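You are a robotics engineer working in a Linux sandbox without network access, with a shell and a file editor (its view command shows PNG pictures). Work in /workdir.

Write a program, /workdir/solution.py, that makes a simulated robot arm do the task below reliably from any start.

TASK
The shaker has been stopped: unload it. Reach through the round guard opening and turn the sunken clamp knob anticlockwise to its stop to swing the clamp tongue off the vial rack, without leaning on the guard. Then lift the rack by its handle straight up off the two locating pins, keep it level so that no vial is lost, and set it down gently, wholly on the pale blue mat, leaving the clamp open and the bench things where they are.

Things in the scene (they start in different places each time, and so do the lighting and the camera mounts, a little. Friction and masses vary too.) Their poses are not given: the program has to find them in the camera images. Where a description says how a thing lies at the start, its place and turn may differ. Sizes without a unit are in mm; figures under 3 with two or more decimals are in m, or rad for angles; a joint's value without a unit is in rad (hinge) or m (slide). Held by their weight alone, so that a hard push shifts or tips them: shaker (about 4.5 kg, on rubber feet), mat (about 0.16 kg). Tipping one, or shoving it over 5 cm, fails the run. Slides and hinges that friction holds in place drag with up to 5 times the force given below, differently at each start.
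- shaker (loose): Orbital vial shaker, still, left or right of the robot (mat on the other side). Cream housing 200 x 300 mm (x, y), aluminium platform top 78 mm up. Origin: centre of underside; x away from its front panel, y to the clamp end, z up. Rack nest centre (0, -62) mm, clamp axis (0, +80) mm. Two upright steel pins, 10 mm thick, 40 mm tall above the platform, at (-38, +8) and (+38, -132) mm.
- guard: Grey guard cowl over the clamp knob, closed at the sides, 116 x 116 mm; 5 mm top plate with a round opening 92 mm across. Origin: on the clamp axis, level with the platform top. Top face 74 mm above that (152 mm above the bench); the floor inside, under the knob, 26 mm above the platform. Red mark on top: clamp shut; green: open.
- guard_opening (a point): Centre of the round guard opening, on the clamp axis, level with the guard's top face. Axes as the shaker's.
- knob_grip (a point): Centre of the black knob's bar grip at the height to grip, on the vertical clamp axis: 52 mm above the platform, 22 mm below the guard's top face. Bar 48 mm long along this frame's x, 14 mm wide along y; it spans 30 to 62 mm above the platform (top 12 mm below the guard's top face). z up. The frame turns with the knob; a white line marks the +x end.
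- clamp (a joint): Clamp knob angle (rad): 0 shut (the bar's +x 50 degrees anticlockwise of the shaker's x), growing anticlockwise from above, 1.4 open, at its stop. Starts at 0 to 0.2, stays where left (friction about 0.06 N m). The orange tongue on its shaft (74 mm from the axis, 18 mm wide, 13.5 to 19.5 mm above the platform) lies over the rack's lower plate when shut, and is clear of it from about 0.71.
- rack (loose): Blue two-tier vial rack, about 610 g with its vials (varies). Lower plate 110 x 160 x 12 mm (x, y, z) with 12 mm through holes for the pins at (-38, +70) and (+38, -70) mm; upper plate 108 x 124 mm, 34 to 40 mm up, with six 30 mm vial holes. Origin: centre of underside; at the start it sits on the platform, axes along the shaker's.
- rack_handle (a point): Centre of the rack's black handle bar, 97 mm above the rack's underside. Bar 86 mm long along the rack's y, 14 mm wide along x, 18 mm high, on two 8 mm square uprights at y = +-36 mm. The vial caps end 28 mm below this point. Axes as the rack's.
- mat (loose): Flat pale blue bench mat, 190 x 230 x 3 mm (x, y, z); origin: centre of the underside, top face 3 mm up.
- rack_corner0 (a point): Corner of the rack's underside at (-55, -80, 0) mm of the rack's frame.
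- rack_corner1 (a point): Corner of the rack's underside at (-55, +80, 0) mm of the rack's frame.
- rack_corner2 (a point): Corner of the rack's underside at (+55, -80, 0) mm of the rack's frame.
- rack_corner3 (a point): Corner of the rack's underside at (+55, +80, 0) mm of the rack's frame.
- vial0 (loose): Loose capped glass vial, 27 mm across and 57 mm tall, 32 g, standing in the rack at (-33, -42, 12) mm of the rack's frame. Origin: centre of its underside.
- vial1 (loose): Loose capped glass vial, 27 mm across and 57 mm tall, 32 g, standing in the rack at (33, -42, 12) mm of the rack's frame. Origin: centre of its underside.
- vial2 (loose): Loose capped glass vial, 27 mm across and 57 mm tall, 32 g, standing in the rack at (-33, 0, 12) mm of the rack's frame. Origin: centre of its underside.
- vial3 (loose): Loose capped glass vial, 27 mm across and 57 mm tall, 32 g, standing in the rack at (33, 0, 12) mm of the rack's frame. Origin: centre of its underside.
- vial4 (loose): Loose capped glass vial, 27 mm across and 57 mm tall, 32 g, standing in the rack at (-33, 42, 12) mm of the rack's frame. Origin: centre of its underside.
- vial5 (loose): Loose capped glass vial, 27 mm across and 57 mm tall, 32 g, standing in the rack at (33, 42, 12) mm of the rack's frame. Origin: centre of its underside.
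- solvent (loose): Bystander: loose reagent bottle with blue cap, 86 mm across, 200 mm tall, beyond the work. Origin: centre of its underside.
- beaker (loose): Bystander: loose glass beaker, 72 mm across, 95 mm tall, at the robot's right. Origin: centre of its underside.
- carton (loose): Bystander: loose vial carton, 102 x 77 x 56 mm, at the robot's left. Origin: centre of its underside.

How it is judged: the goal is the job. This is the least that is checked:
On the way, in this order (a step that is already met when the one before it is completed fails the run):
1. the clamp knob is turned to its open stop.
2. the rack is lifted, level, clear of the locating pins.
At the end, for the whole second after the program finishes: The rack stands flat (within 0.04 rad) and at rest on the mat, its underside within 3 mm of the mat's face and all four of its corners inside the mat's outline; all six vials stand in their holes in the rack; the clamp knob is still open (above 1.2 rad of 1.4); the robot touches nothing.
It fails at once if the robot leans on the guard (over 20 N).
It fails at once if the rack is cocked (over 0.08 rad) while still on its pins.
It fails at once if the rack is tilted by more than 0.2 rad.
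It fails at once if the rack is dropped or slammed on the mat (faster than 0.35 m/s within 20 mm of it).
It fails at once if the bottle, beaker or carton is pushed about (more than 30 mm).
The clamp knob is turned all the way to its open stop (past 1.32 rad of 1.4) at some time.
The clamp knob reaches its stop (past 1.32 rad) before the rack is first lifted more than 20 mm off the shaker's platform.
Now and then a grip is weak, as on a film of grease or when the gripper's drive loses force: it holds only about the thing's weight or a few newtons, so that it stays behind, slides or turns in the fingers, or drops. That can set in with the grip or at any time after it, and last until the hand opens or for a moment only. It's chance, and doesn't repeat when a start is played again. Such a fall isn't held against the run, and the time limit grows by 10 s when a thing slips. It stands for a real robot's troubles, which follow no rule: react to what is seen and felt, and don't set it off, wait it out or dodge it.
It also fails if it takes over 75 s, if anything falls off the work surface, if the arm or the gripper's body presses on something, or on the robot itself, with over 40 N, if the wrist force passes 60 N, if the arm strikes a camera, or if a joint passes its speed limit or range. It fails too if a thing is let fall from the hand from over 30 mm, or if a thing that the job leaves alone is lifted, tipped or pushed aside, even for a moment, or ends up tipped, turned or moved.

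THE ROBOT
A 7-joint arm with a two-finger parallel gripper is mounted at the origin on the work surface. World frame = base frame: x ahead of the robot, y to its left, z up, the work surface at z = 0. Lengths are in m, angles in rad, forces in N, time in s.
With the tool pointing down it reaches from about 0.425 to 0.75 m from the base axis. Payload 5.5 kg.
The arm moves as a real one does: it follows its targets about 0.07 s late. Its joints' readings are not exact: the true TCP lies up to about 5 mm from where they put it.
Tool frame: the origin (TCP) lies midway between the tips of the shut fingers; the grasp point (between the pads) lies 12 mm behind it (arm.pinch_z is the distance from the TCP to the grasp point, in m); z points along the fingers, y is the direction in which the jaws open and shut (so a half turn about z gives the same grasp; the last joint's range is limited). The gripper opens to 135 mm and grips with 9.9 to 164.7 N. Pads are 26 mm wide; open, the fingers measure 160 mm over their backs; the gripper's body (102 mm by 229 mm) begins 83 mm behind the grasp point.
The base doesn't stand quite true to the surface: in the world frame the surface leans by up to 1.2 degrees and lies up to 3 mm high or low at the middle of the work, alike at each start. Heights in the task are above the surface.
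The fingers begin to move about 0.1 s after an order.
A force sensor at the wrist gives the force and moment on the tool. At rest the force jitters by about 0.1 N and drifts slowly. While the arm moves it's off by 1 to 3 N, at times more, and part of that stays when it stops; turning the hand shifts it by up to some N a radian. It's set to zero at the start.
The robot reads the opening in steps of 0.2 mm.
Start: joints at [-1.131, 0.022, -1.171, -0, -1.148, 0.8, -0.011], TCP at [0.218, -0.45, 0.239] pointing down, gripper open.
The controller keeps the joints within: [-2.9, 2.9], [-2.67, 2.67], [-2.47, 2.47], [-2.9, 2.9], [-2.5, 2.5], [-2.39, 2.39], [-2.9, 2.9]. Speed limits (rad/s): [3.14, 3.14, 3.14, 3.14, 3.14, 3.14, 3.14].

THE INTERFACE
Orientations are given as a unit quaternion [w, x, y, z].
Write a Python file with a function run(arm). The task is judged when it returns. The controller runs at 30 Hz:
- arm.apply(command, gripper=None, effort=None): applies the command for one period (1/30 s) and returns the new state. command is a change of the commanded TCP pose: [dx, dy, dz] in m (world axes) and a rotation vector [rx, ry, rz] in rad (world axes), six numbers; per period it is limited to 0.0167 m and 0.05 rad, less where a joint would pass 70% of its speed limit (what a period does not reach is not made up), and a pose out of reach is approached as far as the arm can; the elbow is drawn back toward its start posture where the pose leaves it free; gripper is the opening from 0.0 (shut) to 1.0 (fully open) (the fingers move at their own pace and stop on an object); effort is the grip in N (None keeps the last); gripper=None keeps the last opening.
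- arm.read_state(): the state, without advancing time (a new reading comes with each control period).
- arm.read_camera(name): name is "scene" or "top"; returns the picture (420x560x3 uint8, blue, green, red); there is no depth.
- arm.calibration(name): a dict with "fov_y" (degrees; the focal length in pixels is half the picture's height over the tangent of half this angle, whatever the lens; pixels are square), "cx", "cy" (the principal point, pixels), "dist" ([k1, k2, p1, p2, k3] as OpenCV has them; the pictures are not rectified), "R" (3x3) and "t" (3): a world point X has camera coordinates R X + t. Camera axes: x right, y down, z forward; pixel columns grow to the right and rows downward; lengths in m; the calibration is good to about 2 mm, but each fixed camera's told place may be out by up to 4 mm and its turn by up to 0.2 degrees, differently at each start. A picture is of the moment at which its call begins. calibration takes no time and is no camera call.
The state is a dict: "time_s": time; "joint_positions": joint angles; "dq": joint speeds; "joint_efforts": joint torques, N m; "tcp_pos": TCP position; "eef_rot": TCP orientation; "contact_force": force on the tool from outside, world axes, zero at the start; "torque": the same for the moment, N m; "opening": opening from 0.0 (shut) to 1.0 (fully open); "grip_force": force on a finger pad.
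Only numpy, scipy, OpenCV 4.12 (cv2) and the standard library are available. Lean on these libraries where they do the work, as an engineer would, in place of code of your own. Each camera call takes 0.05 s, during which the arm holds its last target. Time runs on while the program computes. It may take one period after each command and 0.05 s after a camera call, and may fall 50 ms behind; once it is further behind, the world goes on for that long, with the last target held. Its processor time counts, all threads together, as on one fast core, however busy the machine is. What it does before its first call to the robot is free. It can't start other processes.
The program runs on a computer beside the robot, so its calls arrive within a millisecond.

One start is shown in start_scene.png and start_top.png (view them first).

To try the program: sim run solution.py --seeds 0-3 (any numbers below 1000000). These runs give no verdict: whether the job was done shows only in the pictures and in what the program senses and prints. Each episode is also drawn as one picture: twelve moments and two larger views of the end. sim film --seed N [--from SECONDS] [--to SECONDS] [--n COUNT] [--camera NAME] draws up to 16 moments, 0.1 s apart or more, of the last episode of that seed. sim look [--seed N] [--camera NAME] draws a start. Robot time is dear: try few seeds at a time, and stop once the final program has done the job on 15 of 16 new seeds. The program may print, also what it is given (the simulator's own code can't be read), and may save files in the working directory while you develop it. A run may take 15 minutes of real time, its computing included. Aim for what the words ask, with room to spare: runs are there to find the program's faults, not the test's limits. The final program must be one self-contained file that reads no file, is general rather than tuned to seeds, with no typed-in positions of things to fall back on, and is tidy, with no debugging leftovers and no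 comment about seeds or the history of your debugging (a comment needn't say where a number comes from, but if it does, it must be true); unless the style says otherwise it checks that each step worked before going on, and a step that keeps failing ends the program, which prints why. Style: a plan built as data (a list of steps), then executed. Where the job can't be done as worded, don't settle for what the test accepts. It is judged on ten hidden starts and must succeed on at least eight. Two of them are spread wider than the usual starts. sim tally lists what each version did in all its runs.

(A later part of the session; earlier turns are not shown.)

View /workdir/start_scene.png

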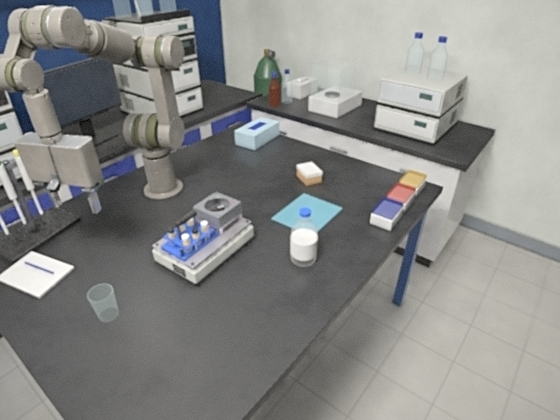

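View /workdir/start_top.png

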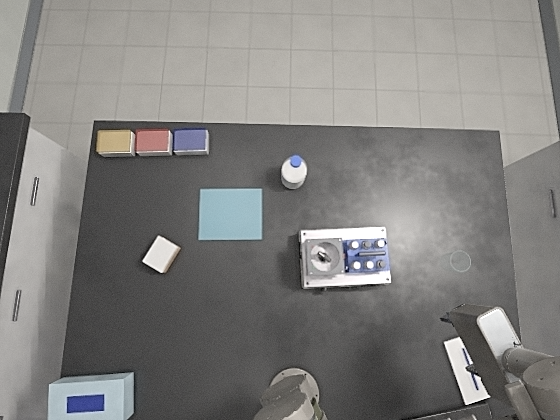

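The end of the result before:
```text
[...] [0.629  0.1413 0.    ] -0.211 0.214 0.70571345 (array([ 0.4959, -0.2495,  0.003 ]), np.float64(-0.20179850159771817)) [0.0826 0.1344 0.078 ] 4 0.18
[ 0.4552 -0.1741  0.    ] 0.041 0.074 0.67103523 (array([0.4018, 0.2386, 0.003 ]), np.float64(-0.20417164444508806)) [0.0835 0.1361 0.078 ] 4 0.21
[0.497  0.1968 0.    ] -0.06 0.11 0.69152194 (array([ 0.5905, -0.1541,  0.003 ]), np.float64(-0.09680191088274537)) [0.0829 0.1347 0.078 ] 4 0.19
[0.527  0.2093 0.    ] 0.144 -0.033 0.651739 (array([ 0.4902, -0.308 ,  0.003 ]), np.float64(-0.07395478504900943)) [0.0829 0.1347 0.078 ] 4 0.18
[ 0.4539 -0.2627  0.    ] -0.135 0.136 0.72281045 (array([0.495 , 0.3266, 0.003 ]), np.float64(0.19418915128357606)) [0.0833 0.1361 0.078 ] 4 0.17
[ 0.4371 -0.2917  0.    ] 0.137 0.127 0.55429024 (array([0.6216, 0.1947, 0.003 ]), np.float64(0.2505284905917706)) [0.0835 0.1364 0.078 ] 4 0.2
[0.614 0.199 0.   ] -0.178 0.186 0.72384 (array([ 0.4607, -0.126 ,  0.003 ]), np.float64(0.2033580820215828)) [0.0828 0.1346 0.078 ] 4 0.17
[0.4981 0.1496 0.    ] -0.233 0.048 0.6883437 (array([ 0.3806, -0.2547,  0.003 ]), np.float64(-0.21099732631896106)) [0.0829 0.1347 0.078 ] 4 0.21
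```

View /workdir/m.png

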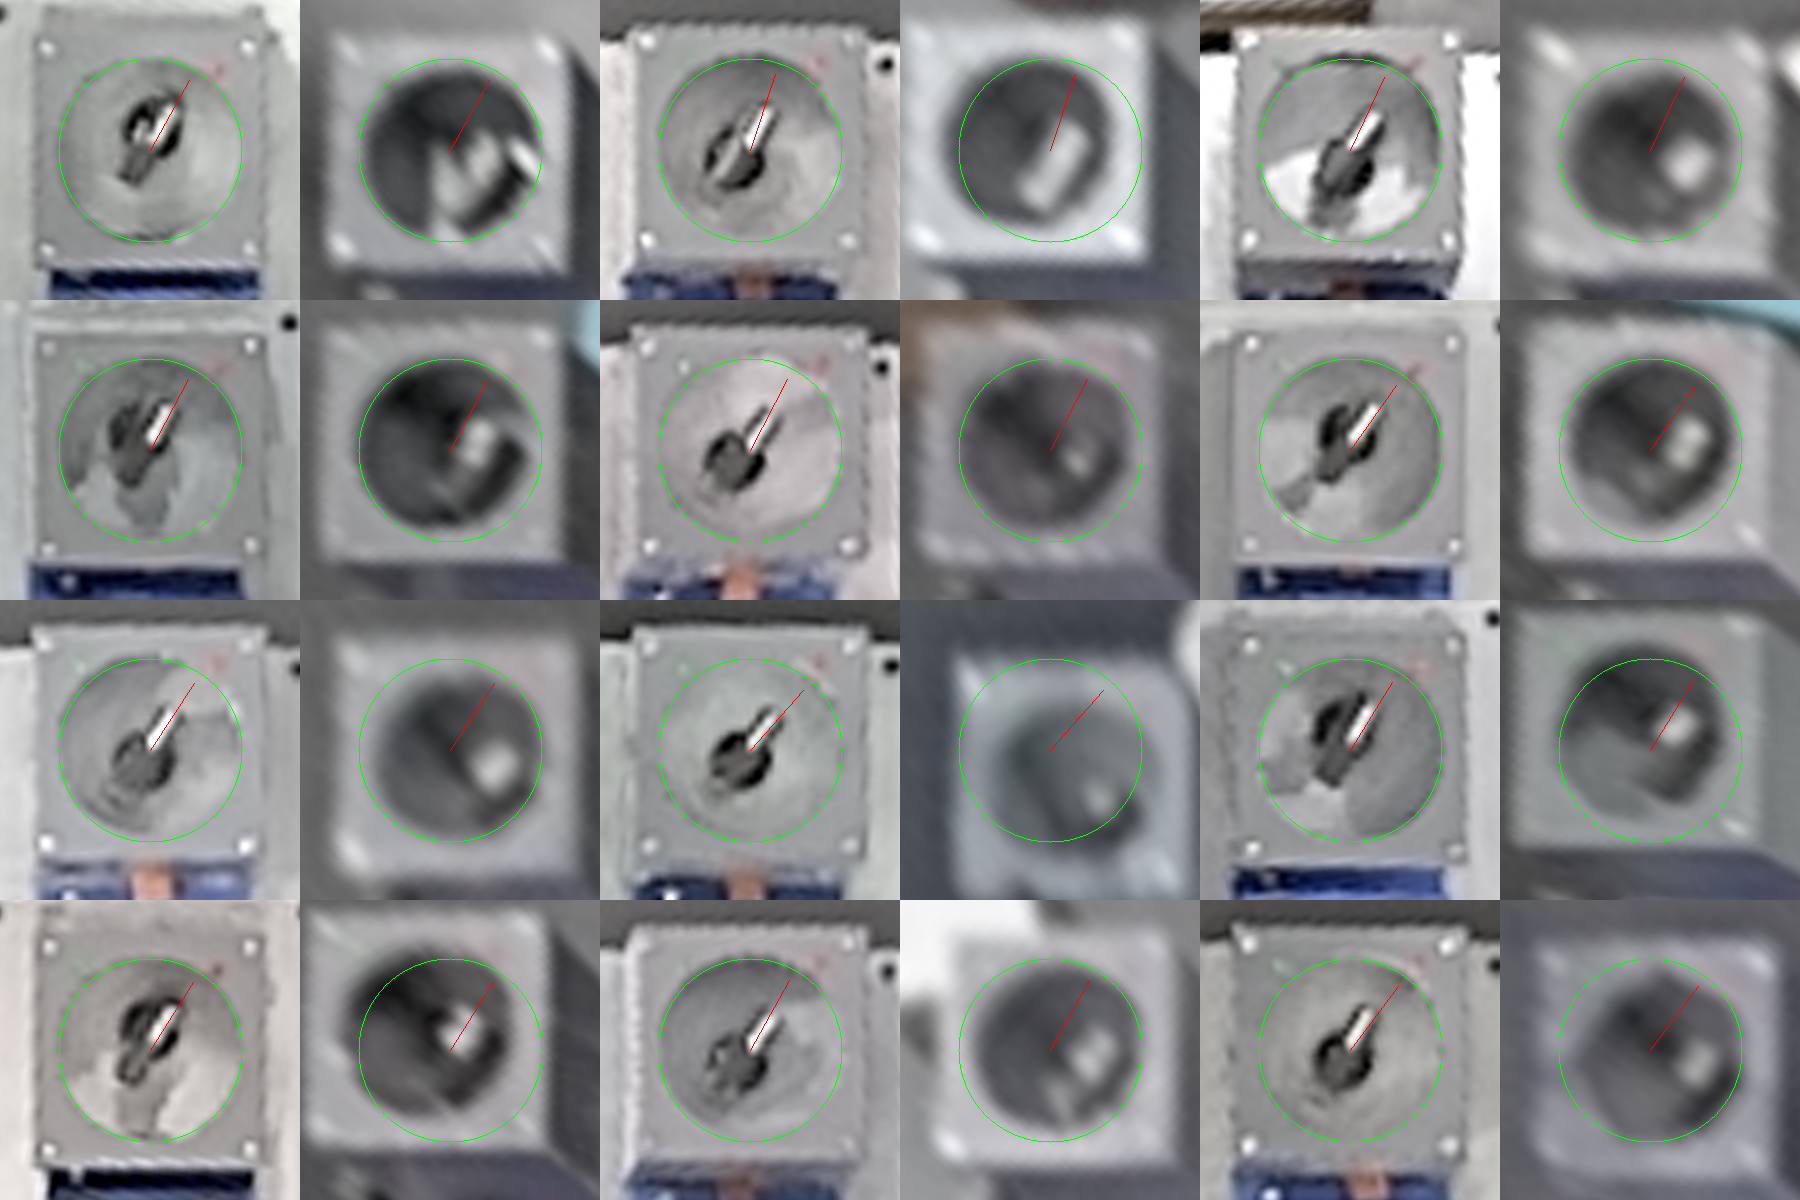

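```bash
cd /workdir; cat > log.py <<'E'

import pickle as _pk, time as _tm, os as _os, traceback as _tb
_run=run
class _Rec:
    def __init__(s,a): s.a=a; s.L=[]; s.I=[]; s.pinch_z=a.pinch_z
    def apply(s,c,gripper=None,effort=None):
        st=s.a.apply(c,gripper=gripper,effort=effort); s.L.append(dict(st,cmd=np.array(c),g=gripper,e=effort)); return st
    def read_state(s): return s.a.read_state()
    def calibration(s,n): return s.a.calibration(n)
    def read_camera(s,n):
        im=s.a.read_camera(n); s.I.append((s.a.read_state()['time_s'],n,im)); return im
def run(arm):
    np.set_printoptions(precision=4,suppress=True,linewidth=200)
    r=_Rec(arm)
    try: _run(r)
    except Exception: print(_tb.format_exc())
    _os.makedirs('logs',exist_ok=True)
    cal={n:arm.calibration(n) for n in('top','scene')}
    name='logs/%d.pkl'%(_tm.time()*1000%1e9)
    _pk.dump(dict(L=r.L,I=r.I,cal=cal),open(name,'wb')); print(name)
E
cat > exp.py <<'E'

DT=1/30
class Hand:
    def __init__(s,arm): s.arm=arm; s.st=arm.read_state(); s.zero=np.zeros(6); s.g=1.0; s.e=20
    @property
    def pos(s): return np.array(s.st['tcp_pos'])
    @property
    def rot(s): return Rotation.from_quat(s.st['eef_rot'],scalar_first=True)
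    @property
    def w(s): return np.r_[s.st['contact_force'],s.st['torque']]-s.zero
    def tick(s,d=(0,0,0),r=(0,0,0)): s.st=s.arm.apply(np.r_[d,r],gripper=s.g,effort=s.e)
    def wait(s,t):
        for _ in range(round(t/DT)): s.tick()
    def tare(s):
        ws=[]
        for _ in range(5): s.tick(); ws.append(s.w)
        s.zero=s.zero+np.mean(ws,0)
    def move(s,p,yaw=None,v=0.3):
        d=p-s.pos; r=np.zeros(3)
        if yaw is not None: r=(rot_z(yaw)*Rotation.from_rotvec([np.pi,0,0])*s.rot.inv()).as_rotvec()
        T=max(1.875*np.linalg.norm(d)/v,1.875*np.linalg.norm(r)/1.3,0.4); n=int(T/DT)+1
        u=np.linspace(0,1,n+1); u=np.diff(10*u**3-15*u**4+6*u**5)
        for k in u: s.tick(d*k,r*k)
        s.wait(.25); print('moved',s.st['time_s'],s.pos-p,s.w)
def run(arm):
    h=Hand(arm)
    top=View(np.mean([arm.read_camera('top') for _ in range(3)],0),arm.calibration('top'))
    o,y=find_shaker(top); a=np.clip(find_knob_angle(top,o,y),0,.2); m,my=find_mat(top)
    k=o+rot_z(y).apply(KNOB_TOP); print(o,y,a,k)
    az=np.arctan2(k[1],k[0]); yaw=y+KNOB_SHUT+a
    yaw=az+np.pi+wrap(yaw+.7-az-np.pi,np.pi)-.7
    h.g=0
    h.move(np.r_[k[:2],.24],yaw,.4); h.move(k+[0,0,.02],yaw); h.tare()
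    for i in range(200):
        h.tick([0,0,-.008*DT])
        if h.w[2]>4: break
    print('touch',h.pos,h.w); h.wait(.3); print(h.pos,h.w); z=h.pos[2]
    h.move(h.pos+[0,0,.004]); h.g=.038/.135; h.wait(.8); h.tare()
    while h.pos[2]>z-.0215:
        h.tick([0,0,-.015*DT])
        if np.linalg.norm(h.w[:3])>6: print('hit',h.w,h.pos); return
    h.wait(.2); h.tare(); h.g=0; h.e=10
    def give():
        f=h.w[:3].copy(); f[2]=0
        n=np.linalg.norm(f)
        return f*max(n-1,0)/max(n,1e-6)*0.001*DT
    for i in range(60):
        if i==40: h.e=50
        h.tick(give())
    print('gripped',h.pos-k,h.w,h.st['opening']*135,h.st['grip_force'])
    t=0
    while t<1.6:
        v=.5 if t<1.0 else .2
        h.tick(give(),[0,0,v*DT]); t+=v*DT
        if h.w[5]<-.6: break
    print('turned',t,h.pos-k,h.w)
    for i in range(15): h.tick(give())
    print('rest',h.pos-k,h.w); c=h.pos
    h.g=.034/.135; h.wait(.6); h.move(np.r_[h.pos[:2],.22],v=.15)
    hd=c+rot_z(y).apply([0,-.142,0]); hd[2]=z-.062+.097-.0115
    az=np.arctan2(hd[1],hd[0]); yaw=az+np.pi+wrap(y+np.pi/2-az-np.pi,np.pi)
    h.move(np.r_[hd[:2],.22],yaw); h.move(hd,yaw,.08); h.tare(); h.g=0; h.e=10
    for i in range(50):
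        if i==30: h.e=80
        h.tick(give())
    print('gripped',h.pos-hd,h.w,h.st['opening']*135,h.st['grip_force'])
    for i in range(50): h.tick(give()+[0,0,.035*DT])
    h.wait(.4); print('lift',h.pos-hd,h.w)
    h.move(np.r_[h.pos[:2],.262]); 
    az=np.arctan2(m[1],m[0]); yaw=yaw+wrap(my+np.pi/2-yaw,np.pi)
    h.move(np.r_[m[:2],.262],yaw,.4); h.move(np.r_[m[:2],.11],yaw); h.tare()
    for i in range(150):
        h.tick([0,0,-.01*DT])
        if h.w[2]>8: break
    print('down',h.pos,h.w); h.wait(.3); print(h.w)
    h.g=.036/.135; h.wait(.6); h.move(h.pos+[0,0,.15])
    h.move(np.array([.25,-.45,.26]),v=.45)
    for n in('top','scene'):
        for _ in range(3): arm.read_camera(n)
E
cat vis.py exp.py log.py > e.py; sim run e.py --seeds 0-1
```

```text
seed 0: ran (37.66 s, 0.17 s of it while the program computed)
  peaks (forces smoothed over 0.04 s; joint_speed as a share of its limit): {'wrist_N': 28.53, 'joint_speed': 0.37}
  printed:
    [0.6028 0.121  0.    ] -0.2428182878615157 0.2 [0.6221 0.1986 0.14  ]
    moved 4.1917 [ 0.0004 -0.0005  0.0007] [-6.619  -6.6575 -0.0414 -0.2245  0.2185 -0.0807]
    moved 4.9917 [ 0.0003  0.0002 -0.    ] [-6.3202 -6.5953  0.0567 -0.232   0.231  -0.0682]
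    touch [0.6218 0.1993 0.1399] [-0.7403 -0.0467  6.8681 -0.1139  0.2725  0.0061]
    [0.6218 0.1993 0.1398] [-1.5509 -0.2254 10.0482 -0.1415  0.4571 -0.0012]
    moved 8.7917 [-0.0001 -0.     -0.004 ] [ 1.015   0.5714 10.5771  0.0779 -0.1829 -0.0285]
    gripped [-0.0004  0.0008 -0.0248] [-2.8169 -0.5789 25.4163 -0.4044  0.4298 -0.1467] 13.816624741047647 49.621397852897644
    turned 1.2333333333333323 [-0.0005  0.0006 -0.0247] [ 1.8646 -1.1146 13.6    -0.062   0.6034 -0.8431]
    rest [-0.0004  0.0006 -0.0248] [-3.208   1.6043 19.437   0.6167  1.8771 -1.2153]
    moved 19.6583 [-0.0011 -0.0009  0.0013] [ 4.591  -4.2226 -0.1161 -0.1715 -0.186  -0.0164]
    moved 20.9917 [-0.0001  0.0003 -0.0004] [ 1.1335 -2.4803 -0.018  -0.0714 -0.0496 -0.0115]
    moved 22.5917 [-0.0002 -0.0003  0.0001] [ 1.2103 -2.3774  0.1364 -0.0591 -0.0552 -0.0128]
    gripped [ 0.0002 -0.0003  0.0001] [ 0.875   0.009  -0.36   -0.0781 -0.5669  0.0246] 13.657812962414914 79.99181628227234
    lift [-0.0006 -0.0004  0.0587] [ 0.1125 -0.1263 -6.6399 -0.0239 -0.0259 -0.0011]
    moved 27.1917 [-0. -0. -0.] [-0.0768 -0.1033 -6.328  -0.0384 -0.0156 -0.0099]
    moved 28.9583 [-0.0003 -0.0002 -0.0002] [ 1.7914 -1.2286 -6.5488 -0.0846 -0.0924  0.0107]
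    moved 30.1917 [-0.0002 -0.0003 -0.0012] [ 1.7056 -1.5481 -6.4404 -0.1102 -0.1043 -0.0027]
    down [ 0.5252 -0.2466  0.0928] [-2.0894  2.0954 15.5843 -0.0037  0.4877 -0.0429]
    [-2.6841  2.0438 18.1196 -0.0099  0.6692 -0.0245]
    moved 34.3583 [-0.0001  0.0001 -0.0005] [0.1647 0.0821 6.5691 0.0421 0.0044 0.0062]
    moved 36.0583 [-0.0003  0.0007  0.0005] [-0.0506  0.0785  6.7233  0.0437  0.0393  0.0226]
    logs/223350947.pkl
seed 1: ran (39.28 s, 0.12 s of it while the program computed)
  peaks (forces smoothed over 0.04 s; joint_speed as a share of its limit): {'wrist_N': 29.59, 'joint_speed': 0.58}
  printed:
    [ 0.4215 -0.2929  0.    ] 0.22521251660751052 0.1856293423685892 [ 0.4036 -0.2149  0.14  ]
    moved 1.975 [ 0.0007 -0.0003  0.0006] [-2.6005 -0.7321  0.1077 -0.     -0.0354  0.0383]
    moved 2.775 [-0.0007  0.0003  0.0002] [-2.7047 -0.7016  0.2988 -0.0059 -0.0166  0.05  ]
    touch [ 0.4029 -0.2151  0.1459] [-0.9411  0.8259  7.2414  0.1402  0.2348 -0.0288]
    [ 0.403  -0.215   0.1459] [-3.187  -1.806   8.0917 -0.5483  0.8107 -0.0549]
    moved 5.775 [ 0.     -0.     -0.0039] [-3.2817 -1.676   5.662  -0.4945  0.8136 -0.0338]
    gripped [ 0.0037 -0.0024 -0.0201] [ 0.4258  1.7909 20.5649  0.2959 -0.4967 -0.1083] 13.816624741047647 49.97809946537018
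    turned 1.253333333333332 [-0.0005 -0.0038 -0.0201] [ 0.3853 -0.3898 15.3519 -1.6431  1.2026 -0.7963]
    rest [-0.0005 -0.0038 -0.0201] [ 1.0101  0.3992 14.1756 -1.3253  0.8356 -1.231 ]
    moved 16.775 [-0.0016 -0.0002  0.0006] [ 3.7916  2.2332 -0.1408  0.0118  0.0442 -0.0521]
    moved 18.1417 [-0.0013 -0.0009 -0.0001] [ 1.9073  0.3734 -0.1721  0.0139 -0.0005 -0.0139]
    moved 19.6083 [0.0016 0.0006 0.0001] [ 1.8918  0.3239  0.0284 -0.0002  0.0204 -0.0274]
    gripped [0.0037 0.001  0.0003] [-1.5932 -1.0939 -5.9884 -0.3342  0.5473  0.1412] 13.657812962414914 79.88072991371155
    lift [0.003  0.0018 0.0586] [ 0.08    0.0731 -6.3295 -0.0222  0.0048  0.0155]
    moved 24.2083 [-0.001   0.0005 -0.0002] [-0.0596 -0.1755 -6.0149 -0.0491 -0.0246  0.0232]
    moved 27.7083 [ 0.001  -0.0009  0.0005] [-0.939  -0.2706 -6.1749  0.0109 -0.0272  0.0074]
    moved 28.9417 [ 0.0001 -0.001  -0.0004] [-0.9388 -0.1979 -6.027   0.0361 -0.0262  0.0212]
    down [0.5987 0.3147 0.0845] [-1.5225 -1.3362  8.1717  0.1535  0.0249  0.0211]
    [-2.2289 -0.4251 14.0706  0.5115 -0.0272  0.047 ]
    moved 33.875 [ 0.0001 -0.     -0.0002] [-0.2255 -0.0806  6.4552 -0.0171  0.0139  0.0021]
    moved 37.675 [ 0.0004 -0.0007  0.0006] [-0.0348  0.1244  6.2812 -0.0437  0.0136  0.0076]
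    logs/223353421.pkl
seed 0 drawn, picture: /workdir/pics/film_14_0.png
seed 1 drawn, picture: /workdir/pics/film_14_1.png
2 run
```

```bash
cd /workdir; python3 -c "import matplotlib; print(matplotlib.__version__)"; cat > pl.py <<'E'
import pickle,sys,numpy as np,cv2
from scipy.spatial.transform import Rotation as R
d=pickle.load(open(sys.argv[1],'rb'));L=d['L']
t0,t1=(float(sys.argv[2]),float(sys.argv[3])) if len(sys.argv)>2 else (0,99)
st=int(sys.argv[4]) if len(sys.argv)>4 else 1
np.set_printoptions(precision=2,suppress=True,linewidth=220,floatmode='fixed')
c=L[0]['tcp_pos']+np.cumsum([l['cmd'][:3] for l in L],0)-L[0]['cmd'][:3]
for i,l in list(enumerate(L))[::st]:
    if t0<=l['time_s']<=t1:
        M=R.from_quat(l['eef_rot'],scalar_first=True).as_matrix()
        print('%.2f'%l['time_s'],l['tcp_pos']*1e3,(c[i]-l['tcp_pos'])*1e3,'yaw %.3f'%np.arctan2(M[1,0],M[0,0]),M[:2,2]*1e3,l['contact_force'],l['torque'],'%.1f %.1f'%(l['opening']*135,l['grip_force']))
E
python3 pl.py logs/223350947.pkl 7 19 3
```

View /workdir/pics/film_14_0.png

```text
7.06 [621.69 199.33 145.31] [ 0.00 -0.17 -1.27] yaw -2.311 [-0.57  1.27] [-6.59 -6.54  0.15] [-0.24  0.21 -0.09] 0.5 0.0
7.16 [621.69 199.34 144.54] [ 0.00 -0.18 -1.29] yaw -2.311 [-0.55  1.30] [-6.47 -6.15  0.44] [-0.25  0.23 -0.08] 0.5 0.0
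7.26 [621.71 199.34 143.77] [-0.02 -0.18 -1.32] yaw -2.311 [-0.48  1.29] [-6.60 -6.34 -0.03] [-0.24  0.23 -0.08] 0.5 0.0
7.36 [621.71 199.33 143.00] [-0.02 -0.16 -1.35] yaw -2.311 [-0.46  1.33] [-6.38 -6.57  0.10] [-0.24  0.22 -0.09] 0.5 0.0
7.46 [621.70 199.33 142.24] [-0.01 -0.16 -1.39] yaw -2.311 [-0.43  1.33] [-6.59 -6.32  0.10] [-0.23  0.21 -0.08] 0.5 0.0
7.56 [621.72 199.33 141.47] [-0.03 -0.17 -1.43] yaw -2.311 [-0.36  1.34] [-6.30 -6.43 -0.02] [-0.23  0.21 -0.08] 0.5 0.0
7.66 [621.72 199.32 140.69] [-0.03 -0.16 -1.45] yaw -2.311 [-0.34  1.33] [-6.51 -6.45  0.00] [-0.23  0.22 -0.09] 0.5 0.0
7.76 [621.75 199.34 139.96] [-0.06 -0.18 -1.52] yaw -2.311 [-0.21  1.37] [-6.73 -6.38  2.98] [-0.28  0.27 -0.08] 0.5 1.7
7.86 [621.83 199.34 139.82] [-0.14 -0.18 -1.64] yaw -2.311 [0.02 1.44] [-8.25 -6.87  9.88] [-0.38  0.69 -0.08] 0.5 4.9
7.96 [621.80 199.34 139.78] [-0.11 -0.17 -1.60] yaw -2.311 [-0.07  1.41] [-8.25 -6.85  9.86] [-0.38  0.68 -0.08] 0.5 4.9
8.06 [621.82 199.36 139.81] [-0.13 -0.19 -1.64] yaw -2.311 [0.00 1.44] [-8.17 -6.84  9.75] [-0.39  0.69 -0.08] 0.5 4.9
8.16 [621.80 199.35 139.80] [-0.11 -0.19 -1.51] yaw -2.312 [-0.04  1.44] [-8.20 -6.86  9.87] [-0.40  0.69 -0.09] 0.5 4.9
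8.26 [621.80 199.35 139.79] [-0.11 -0.18 -0.45] yaw -2.312 [-0.05  1.43] [-7.38 -6.67 10.00] [-0.34  0.57 -0.09] 0.5 4.9
8.36 [621.74 199.34 139.82] [-0.05 -0.18  1.20] yaw -2.311 [-0.11  1.44] [-5.69 -6.03 10.43] [-0.15  0.04 -0.10] 0.5 5.2
8.46 [621.72 199.36 139.80] [-0.04 -0.19  2.26] yaw -2.311 [-0.16  1.42] [-5.62 -5.88 10.42] [-0.15  0.04 -0.08] 0.5 5.2
8.56 [621.72 199.35 139.81] [-0.03 -0.19  2.37] yaw -2.311 [-0.16  1.40] [-5.60 -5.90 10.48] [-0.15  0.03 -0.09] 0.5 5.2
8.66 [621.73 199.34 139.80] [-0.04 -0.18  2.38] yaw -2.311 [-0.14  1.41] [-5.72 -5.97 10.30] [-0.15  0.02 -0.09] 0.5 5.2
8.76 [621.72 199.34 139.79] [-0.03 -0.18  2.38] yaw -2.311 [-0.17  1.39] [-5.66 -5.87 10.45] [-0.15  0.02 -0.09] 0.5 5.2
8.86 [621.65 199.32 139.78] [ 0.04 -0.16  2.40] yaw -2.311 [-0.30  1.39] [-3.77 -5.33 10.69] [ 0.04 -0.49 -0.09] 0.5 5.4
8.96 [621.15 199.41 139.64] [ 0.54 -0.24  2.53] yaw -2.311 [-1.15  0.98] [-1.54 -9.78  5.05] [-0.97 -0.80 -0.07] 7.1 2.5
9.06 [620.62 199.33 139.48] [ 1.07 -0.17  2.69] yaw -2.311 [-2.22  0.75] [-6.77 -6.19 -0.16] [-0.19  0.24 -0.06] 25.6 0.0
9.16 [621.15 199.52 140.26] [ 0.54 -0.35  1.91] yaw -2.311 [-0.93  1.18] [-6.43 -6.24  0.15] [-0.21  0.23 -0.10] 36.4 0.0
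9.26 [622.14 199.83 141.54] [-0.45 -0.66  0.63] yaw -2.311 [1.41 1.90] [-6.53 -6.46  0.16] [-0.23  0.23 -0.09] 37.8 0.0
9.36 [622.85 200.03 142.48] [-1.16 -0.87 -0.30] yaw -2.311 [3.13 2.41] [-6.46 -6.27  0.09] [-0.23  0.23 -0.08] 38.0 0.0
9.46 [622.44 199.90 143.02] [-0.75 -0.74 -0.84] yaw -2.311 [2.09 2.11] [-6.66 -6.62  0.13] [-0.25  0.25 -0.09] 38.0 0.0
9.56 [622.18 199.80 143.30] [-0.49 -0.64 -1.12] yaw -2.311 [1.47 1.91] [-6.34 -6.44 -0.01] [-0.24  0.21 -0.08] 38.0 0.0
9.66 [622.12 199.81 143.50] [-0.43 -0.65 -1.32] yaw -2.311 [1.33 1.87] [-6.42 -6.72 -0.01] [-0.25  0.21 -0.09] 38.0 0.0
9.76 [622.06 199.76 143.59] [-0.37 -0.59 -1.41] yaw -2.311 [1.17 1.79] [-6.49 -6.66  0.01] [-0.24  0.22 -0.10] 38.0 0.0
9.86 [622.03 199.76 143.59] [-0.34 -0.59 -2.91] yaw -2.311 [1.10 1.76] [-6.68 -6.61 -0.08] [-0.25  0.21 -0.10] 38.0 0.0
9.96 [622.03 199.77 143.57] [-0.34 -0.60 -4.39] yaw -2.311 [1.07 1.78] [-6.46 -6.64  0.01] [-0.26  0.22 -0.09] 38.0 0.0
10.06 [621.98 199.75 143.51] [-0.29 -0.59 -5.83] yaw -2.311 [1.00 1.74] [-5.81 -6.07  1.20] [-0.23  0.16 -0.09] 38.0 0.0
10.16 [620.94 199.42 141.32] [ 0.75 -0.26 -5.15] yaw -2.311 [-1.48  0.99] [-7.01 -6.17 -0.31] [-0.27  0.25 -0.09] 38.0 0.0
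10.26 [621.33 199.55 138.82] [ 0.36 -0.39 -4.15] yaw -2.311 [-0.46  1.32] [-6.94 -6.35 -0.27] [-0.23  0.22 -0.10] 38.0 0.0
10.36 [621.27 199.54 136.52] [ 0.42 -0.37 -3.34] yaw -2.311 [-0.66  1.25] [-6.09 -6.74  0.27] [-0.23  0.17 -0.10] 38.0 0.0
10.46 [621.04 199.45 133.84] [ 0.65 -0.28 -2.17] yaw -2.311 [-1.79  0.90] [-6.45 -6.41 -0.27] [-0.24  0.22 -0.08] 38.0 0.0
10.56 [620.93 199.45 131.85] [ 0.76 -0.28 -1.67] yaw -2.311 [-2.18  0.78] [-6.45 -6.49  0.13] [-0.25  0.22 -0.08] 38.0 0.0
10.66 [620.89 199.44 130.16] [ 0.80 -0.27 -1.48] yaw -2.311 [-2.29  0.75] [-6.15 -6.88  0.31] [-0.25  0.21 -0.09] 38.0 0.0
10.76 [620.84 199.41 128.59] [ 0.85 -0.24 -1.42] yaw -2.311 [-2.35  0.75] [-6.76 -6.82  0.46] [-0.25  0.20 -0.09] 38.0 0.0
10.86 [620.76 199.39 127.01] [ 0.93 -0.22 -1.34] yaw -2.311 [-2.52  0.70] [-6.66 -6.72  0.13] [-0.26  0.22 -0.08] 38.0 0.0
10.96 [620.72 199.37 125.50] [ 0.97 -0.20 -1.33] yaw -2.311 [-2.57  0.65] [-6.20 -6.50 -0.11] [-0.23  0.20 -0.08] 38.0 0.0
11.06 [620.69 199.16 123.97] [ 1.00  0.00 -1.29] yaw -2.311 [-2.62  0.27] [-6.29 -6.38  0.10] [-0.25  0.22 -0.08] 38.0 0.0
11.16 [620.77 198.58 122.47] [ 0.92  0.58 -1.29] yaw -2.311 [-2.45 -0.86] [-6.87 -6.42 -0.09] [-0.25  0.21 -0.08] 38.0 0.0
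11.26 [620.66 198.52 120.94] [ 1.03  0.64 -1.26] yaw -2.311 [-2.67 -0.93] [-6.74 -6.81  0.18] [-0.23  0.20 -0.07] 38.0 0.0
11.36 [621.07 198.64 119.51] [ 0.62  0.52 -1.34] yaw -2.311 [-1.88 -0.71] [-6.70 -6.65  0.06] [-0.24  0.22 -0.07] 38.0 0.0
11.46 [621.46 198.76 118.11] [ 0.23  0.41 -1.43] yaw -2.311 [-1.08 -0.47] [-6.29 -6.67 -0.14] [-0.25  0.21 -0.07] 38.0 0.0
11.56 [621.51 198.80 117.12] [ 0.18  0.36 -0.45] yaw -2.311 [-1.03 -0.42] [-6.64 -6.57 -0.03] [-0.23  0.21 -0.08] 38.0 0.0
11.66 [621.53 198.81 117.07] [ 0.15  0.36 -0.40] yaw -2.311 [-1.00 -0.42] [-6.52 -6.54  0.23] [-0.24  0.22 -0.09] 38.0 0.0
11.76 [621.60 198.82 117.10] [ 0.09  0.34 -0.42] yaw -2.311 [-0.84 -0.36] [-6.55 -6.45  0.09] [-0.24  0.23 -0.08] 38.0 0.0
11.86 [621.62 198.82 117.10] [ 0.07  0.34 -0.42] yaw -2.311 [-0.79 -0.36] [-6.52 -6.36  0.22] [-0.24  0.23 -0.10] 38.0 0.0
11.96 [621.66 198.81 117.09] [ 0.02  0.35 -0.42] yaw -2.311 [-0.71 -0.34] [-6.39 -6.50  0.05] [-0.25  0.21 -0.09] 35.7 0.0
12.06 [621.70 198.85 117.10] [-0.01  0.31 -0.43] yaw -2.311 [-0.61 -0.30] [-6.41 -6.41  0.02] [-0.25  0.22 -0.08] 19.4 0.0
12.16 [621.54 198.96 117.09] [-0.68  1.13 -0.41] yaw -2.311 [-0.92 -0.16] [-14.29   2.82   3.36] [ 2.16  2.16 -0.30] 14.5 10.0
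12.26 [621.49 198.96 116.98] [-1.26  1.97 -0.31] yaw -2.311 [-0.99 -0.18] [-11.88   3.10  11.63] [ 1.98  1.58 -0.33] 14.5 10.0
12.36 [621.46 198.97 116.94] [-1.71  2.85 -0.26] yaw -2.312 [-1.03 -0.19] [-11.24   3.46  13.97] [ 2.09  1.42 -0.31] 14.5 10.0
12.46 [621.49 199.10 116.88] [-2.17  3.57 -0.21] yaw -2.313 [-0.80 -0.26] [-12.35  -2.33  17.86] [ 0.64  1.61 -0.29] 14.5 9.9
12.56 [621.43 199.17 116.73] [-2.50  3.73 -0.06] yaw -2.314 [-0.85 -0.35] [-9.82 -4.61 18.91] [ 0.07  1.01 -0.29] 14.5 10.0
12.66 [621.50 199.23 116.31] [-2.86  3.80  0.37] yaw -2.314 [-0.60 -0.26] [-9.88 -5.06 18.72] [ 0.00  1.10 -0.28] 14.5 10.0
12.76 [621.52 199.28 115.95] [-3.12  3.83  0.73] yaw -2.315 [-0.45 -0.24] [-9.40 -5.72 18.91] [-0.16  0.91 -0.30] 14.5 10.0
12.86 [621.52 199.33 115.66] [-3.29  3.84  1.02] yaw -2.315 [-0.40 -0.23] [-9.15 -6.04 19.77] [-0.24  0.83 -0.29] 14.5 10.0
12.96 [621.54 199.33 115.47] [-3.46  3.85  1.21] yaw -2.315 [-0.31 -0.20] [-8.75 -6.28 20.32] [-0.29  0.77 -0.29] 14.5 10.0
13.06 [621.58 199.38 115.31] [-3.61  3.80  1.37] yaw -2.315 [-0.18 -0.13] [-8.55 -6.34 19.82] [-0.32  0.71 -0.30] 14.5 10.0
13.16 [621.57 199.36 115.19] [-3.70  3.83  1.49] yaw -2.315 [-0.19 -0.20] [-8.69 -6.56 19.85] [-0.34  0.72 -0.29] 14.5 10.0
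13.26 [621.62 199.36 115.26] [-3.89  3.81  1.42] yaw -2.315 [-0.03 -0.16] [-8.74 -6.85 22.87] [-0.57  0.45 -0.22] 13.8 49.6
13.36 [621.60 199.40 115.22] [-3.99  3.75  1.46] yaw -2.315 [-0.10 -0.14] [-8.84 -6.82 23.02] [-0.57  0.41 -0.22] 13.8 49.6
13.46 [621.59 199.38 115.22] [-4.11  3.74  1.45] yaw -2.315 [-0.11 -0.16] [-8.79 -6.96 22.95] [-0.60  0.42 -0.21] 13.8 49.7
13.56 [621.61 199.38 115.16] [-4.32  3.71  1.51] yaw -2.315 [ 0.07 -0.12] [-9.92 -7.12 27.16] [-0.64  0.71 -0.21] 13.8 49.6
13.66 [621.59 199.37 115.17] [-4.50  3.68  1.51] yaw -2.315 [0.56 0.04] [-9.56 -7.23 26.03] [-0.67  0.71 -0.22] 13.8 49.6
13.76 [621.63 199.38 115.20] [-4.76  3.62  1.47] yaw -2.315 [1.09 0.19] [-9.47 -7.09 25.66] [-0.64  0.68 -0.22] 13.8 49.6
13.86 [621.63 199.39 115.21] [-4.95  3.57  1.47] yaw -2.315 [1.49 0.33] [-9.38 -7.11 25.31] [-0.64  0.64 -0.23] 13.8 49.6
13.96 [621.62 199.39 115.18] [-5.12  3.53  1.50] yaw -2.284 [1.78 0.42] [-10.00  -7.25  25.82] [-0.59  0.65 -0.35] 13.8 49.6
14.06 [621.62 199.39 115.21] [-5.33  3.47  1.47] yaw -2.236 [2.14 0.55] [-8.72 -6.62 25.09] [-0.61  0.64 -0.35] 13.8 49.6
14.16 [621.59 199.38 115.21] [-5.44  3.45  1.47] yaw -2.186 [2.39 0.63] [-8.49 -6.94 24.70] [-0.65  0.60 -0.36] 13.8 49.6
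14.26 [621.58 199.37 115.22] [-5.52  3.42  1.46] yaw -2.136 [2.60 0.66] [-7.65 -7.88 24.21] [-0.64  0.49 -0.38] 13.8 49.6
14.36 [621.56 199.37 115.23] [-5.52  3.40  1.45] yaw -2.086 [2.81 0.72] [-7.05 -7.89 24.25] [-0.63  0.40 -0.37] 13.8 49.5
14.46 [621.54 199.38 115.21] [-5.51  3.34  1.47] yaw -2.036 [2.76 0.74] [-6.72 -8.11 24.24] [-0.67  0.36 -0.37] 13.8 49.5
14.56 [621.55 199.35 115.22] [-5.52  3.32  1.46] yaw -1.986 [2.81 0.72] [-6.30 -8.37 24.38] [-0.72  0.36 -0.36] 13.8 49.5
14.66 [621.55 199.36 115.21] [-5.51  3.21  1.47] yaw -1.936 [2.83 0.75] [-6.63 -8.68 24.24] [-0.76  0.36 -0.36] 13.8 49.5
14.76 [621.56 199.37 115.23] [-5.51  3.06  1.44] yaw -1.886 [2.90 0.75] [-6.03 -8.82 24.20] [-0.82  0.34 -0.37] 13.8 49.5
14.86 [621.53 199.34 115.21] [-5.45  2.94  1.47] yaw -1.836 [2.83 0.72] [-6.07 -9.40 23.45] [-0.88  0.35 -0.35] 13.8 49.5
14.96 [621.54 199.34 115.24] [-5.40  2.73  1.44] yaw -1.785 [2.88 0.73] [-5.61 -9.53 24.01] [-0.93  0.32 -0.38] 13.8 49.5
15.06 [621.53 199.34 115.23] [-5.32  2.51  1.45] yaw -1.735 [2.88 0.72] [-5.25 -9.49 24.29] [-0.98  0.31 -0.37] 13.8 49.5
15.16 [621.53 199.34 115.22] [-5.23  2.29  1.45] yaw -1.685 [2.87 0.73] [-5.30 -9.58 23.87] [-1.07  0.31 -0.38] 13.8 49.5
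15.26 [621.53 199.38 115.21] [-5.08  2.08  1.47] yaw -1.634 [2.88 0.77] [-4.26 -9.20 22.37] [-0.83  0.07 -0.38] 13.8 49.6
15.36 [621.53 199.36 115.23] [-4.92  1.91  1.45] yaw -1.584 [2.87 0.78] [-3.70 -9.83 22.43] [-0.90  0.09 -0.39] 13.8 49.6
15.46 [621.54 199.35 115.24] [-4.70  1.63  1.43] yaw -1.534 [2.92 0.74] [-3.42 -9.76 23.54] [-1.10  0.05 -0.39] 13.8 49.7
15.56 [621.53 199.35 115.22] [-4.47  1.33  1.46] yaw -1.483 [2.88 0.72] [ -3.51 -11.13  23.31] [-1.17  0.05 -0.37] 13.8 49.7
15.66 [621.54 199.31 115.22] [-4.19  1.01  1.46] yaw -1.433 [2.87 0.69] [ -2.42 -11.19  23.00] [-1.24  0.06 -0.40] 13.8 49.7
15.76 [621.55 199.33 115.24] [-3.87  0.61  1.44] yaw -1.382 [2.92 0.72] [ -2.28 -11.04  23.41] [-1.32  0.06 -0.38] 13.8 49.7
15.86 [621.57 199.30 115.24] [-3.53  0.27  1.44] yaw -1.332 [2.94 0.70] [ -2.31 -10.69  22.29] [-1.17 -0.13 -0.36] 13.8 49.9
15.96 [621.54 199.34 115.22] [-3.15 -0.13  1.46] yaw -1.302 [2.90 0.72] [ -2.29 -10.81  22.53] [-1.24 -0.13 -0.37] 13.8 49.9
16.06 [621.53 199.34 115.21] [-2.78 -0.52  1.47] yaw -1.280 [2.88 0.72] [ -1.90 -11.30  22.87] [-1.26 -0.13 -0.36] 13.8 49.9
16.16 [621.54 199.34 115.23] [-2.41 -0.91  1.44] yaw -1.260 [2.90 0.72] [ -2.15 -11.18  22.79] [-1.30 -0.13 -0.37] 13.8 49.9
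16.26 [621.57 199.25 115.23] [-2.08 -1.14  1.44] yaw -1.239 [2.87 0.85] [-3.32 -6.65 23.14] [-0.11  0.25 -0.38] 13.8 49.9
16.36 [621.58 199.24 115.20] [-1.87 -1.13  1.47] yaw -1.219 [2.87 0.84] [-3.23 -6.69 23.28] [-0.10  0.25 -0.37] 13.8 49.9
16.46 [621.58 199.24 115.23] [-1.68 -1.15  1.45] yaw -1.199 [2.89 0.85] [-3.48 -6.68 23.53] [-0.12  0.24 -0.39] 13.8 49.9
16.56 [621.58 199.22 115.23] [-1.46 -1.13  1.45] yaw -1.179 [2.88 0.81] [-3.36 -6.67 23.20] [-0.12  0.25 -0.39] 13.8 49.9
16.66 [621.58 199.22 115.23] [-1.22 -1.14  1.45] yaw -1.158 [2.88 0.81] [-3.18 -6.50 23.51] [-0.17  0.25 -0.38] 13.8 49.9
16.76 [621.59 199.23 115.26] [-1.02 -1.15  1.41] yaw -1.138 [2.87 0.84] [-4.09 -6.98 18.31] [-0.35  0.48 -0.37] 13.8 49.9
16.86 [621.59 199.24 115.30] [-0.87 -1.20  1.37] yaw -1.118 [2.90 0.83] [-3.97 -7.74 16.32] [-0.42  0.57 -0.39] 13.8 49.9
16.96 [621.61 199.24 115.32] [-0.71 -1.28  1.36] yaw -1.098 [2.91 0.85] [-4.64 -7.84 14.05] [-0.39  0.73 -0.64] 13.8 49.9
17.06 [621.62 199.15 115.32] [-0.64 -1.24  1.35] yaw -1.083 [2.85 0.91] [-5.72 -3.99 13.30] [ 0.65  1.12 -1.25] 14.0 50.5
17.16 [621.70 199.19 115.25] [-0.72 -1.13  1.42] yaw -1.082 [2.73 0.88] [-9.31 -4.59 19.36] [ 0.42  1.95 -1.31] 14.0 50.6
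17.26 [621.69 199.19 115.24] [-0.93 -1.00  1.44] yaw -1.082 [2.66 0.85] [-9.69 -4.78 19.61] [ 0.37  2.09 -1.28] 14.0 50.6
17.36 [621.70 199.19 115.25] [-1.18 -0.89  1.43] yaw -1.082 [2.70 0.86] [-9.81 -4.90 19.53] [ 0.37  2.10 -1.29] 14.0 50.6
17.46 [621.72 199.20 115.24] [-1.42 -0.79  1.44] yaw -1.082 [2.73 0.88] [-9.75 -4.74 19.51] [ 0.37  2.10 -1.31] 14.0 50.6
17.56 [621.71 199.19 115.26] [-1.49 -0.74  1.42] yaw -1.082 [2.73 0.87] [-9.80 -4.91 19.52] [ 0.38  2.06 -1.30] 14.0 50.6
17.66 [621.86 199.10 115.20] [-1.64 -0.65  1.48] yaw -1.078 [2.97 0.83] [ -0.51 -10.39   1.83] [-0.35 -0.12 -0.11] 20.8 0.0
17.76 [621.76 199.07 115.10] [-1.55 -0.62  1.58] yaw -1.078 [2.71 0.75] [ -2.00 -10.91  -0.37] [-0.40  0.05 -0.09] 32.1 0.0
17.86 [621.79 199.06 115.11] [-1.58 -0.60  1.57] yaw -1.078 [2.75 0.75] [ -1.94 -10.76  -0.45] [-0.39  0.05 -0.11] 33.8 0.0
17.96 [621.10 198.85 115.05] [-0.88 -0.40  1.63] yaw -1.078 [1.42 0.36] [ -2.01 -10.72  -0.29] [-0.40  0.04 -0.10] 34.0 0.0
18.06 [621.44 198.92 115.90] [-1.22 -0.47  0.77] yaw -1.078 [2.31 0.59] [ -1.78 -10.91   0.01] [-0.41  0.02 -0.10] 34.0 0.0
18.16 [621.53 198.82 116.49] [-1.32 -0.37  0.31] yaw -1.078 [2.45 0.66] [ -1.90 -11.09  -0.15] [-0.39  0.04 -0.09] 34.0 0.0
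18.26 [620.80 198.22 117.28] [-0.58  0.23  1.19] yaw -1.078 [0.43 0.02] [ -1.99 -11.13  -0.38] [-0.41  0.04 -0.11] 34.0 0.0
18.36 [620.57 198.12 119.89] [-0.35  0.34  3.22] yaw -1.078 [-0.31 -0.20] [ -1.76 -11.03   0.12] [-0.40  0.04 -0.08] 34.0 0.0
18.46 [620.37 198.03 125.57] [-0.15  0.43  5.67] yaw -1.078 [-1.16 -0.48] [ -2.13 -11.10  -0.64] [-0.38  0.04 -0.08] 34.0 0.0
18.56 [620.26 198.00 134.71] [-0.04  0.46  7.85] yaw -1.078 [-1.78 -0.66] [ -2.90 -10.81   0.58] [-0.40  0.04 -0.09] 34.0 0.0
18.66 [620.29 198.01 147.16] [-0.07  0.44  9.10] yaw -1.078 [-1.72 -0.65] [ -1.53 -10.94  -0.96] [-0.40  0.03 -0.11] 34.0 0.0
18.76 [620.42 198.03 162.19] [-0.20  0.43  8.91] yaw -1.078 [-0.71 -0.35] [ -1.79 -11.10   0.58] [-0.39  0.03 -0.09] 34.0 0.0
18.86 [620.70 198.15 178.61] [-0.48  0.31  7.10] yaw -1.078 [1.57 0.38] [-1.56 -9.56  0.39] [-0.40 -0.00 -0.08] 34.0 0.0
18.96 [620.32 198.03 193.07] [-0.11  0.43  5.66] yaw -1.078 [1.38 0.33] [ -1.69 -10.27   0.36] [-0.38  0.02 -0.09] 34.0 0.0
Traceback (most recent call last):
  File "<string>", line 1, in <module>
    import matplotlib; print(matplotlib.__version__)
    ^^^^^^^^^^^^^^^^^
ModuleNotFoundError: No module named 'matplotlib'
```

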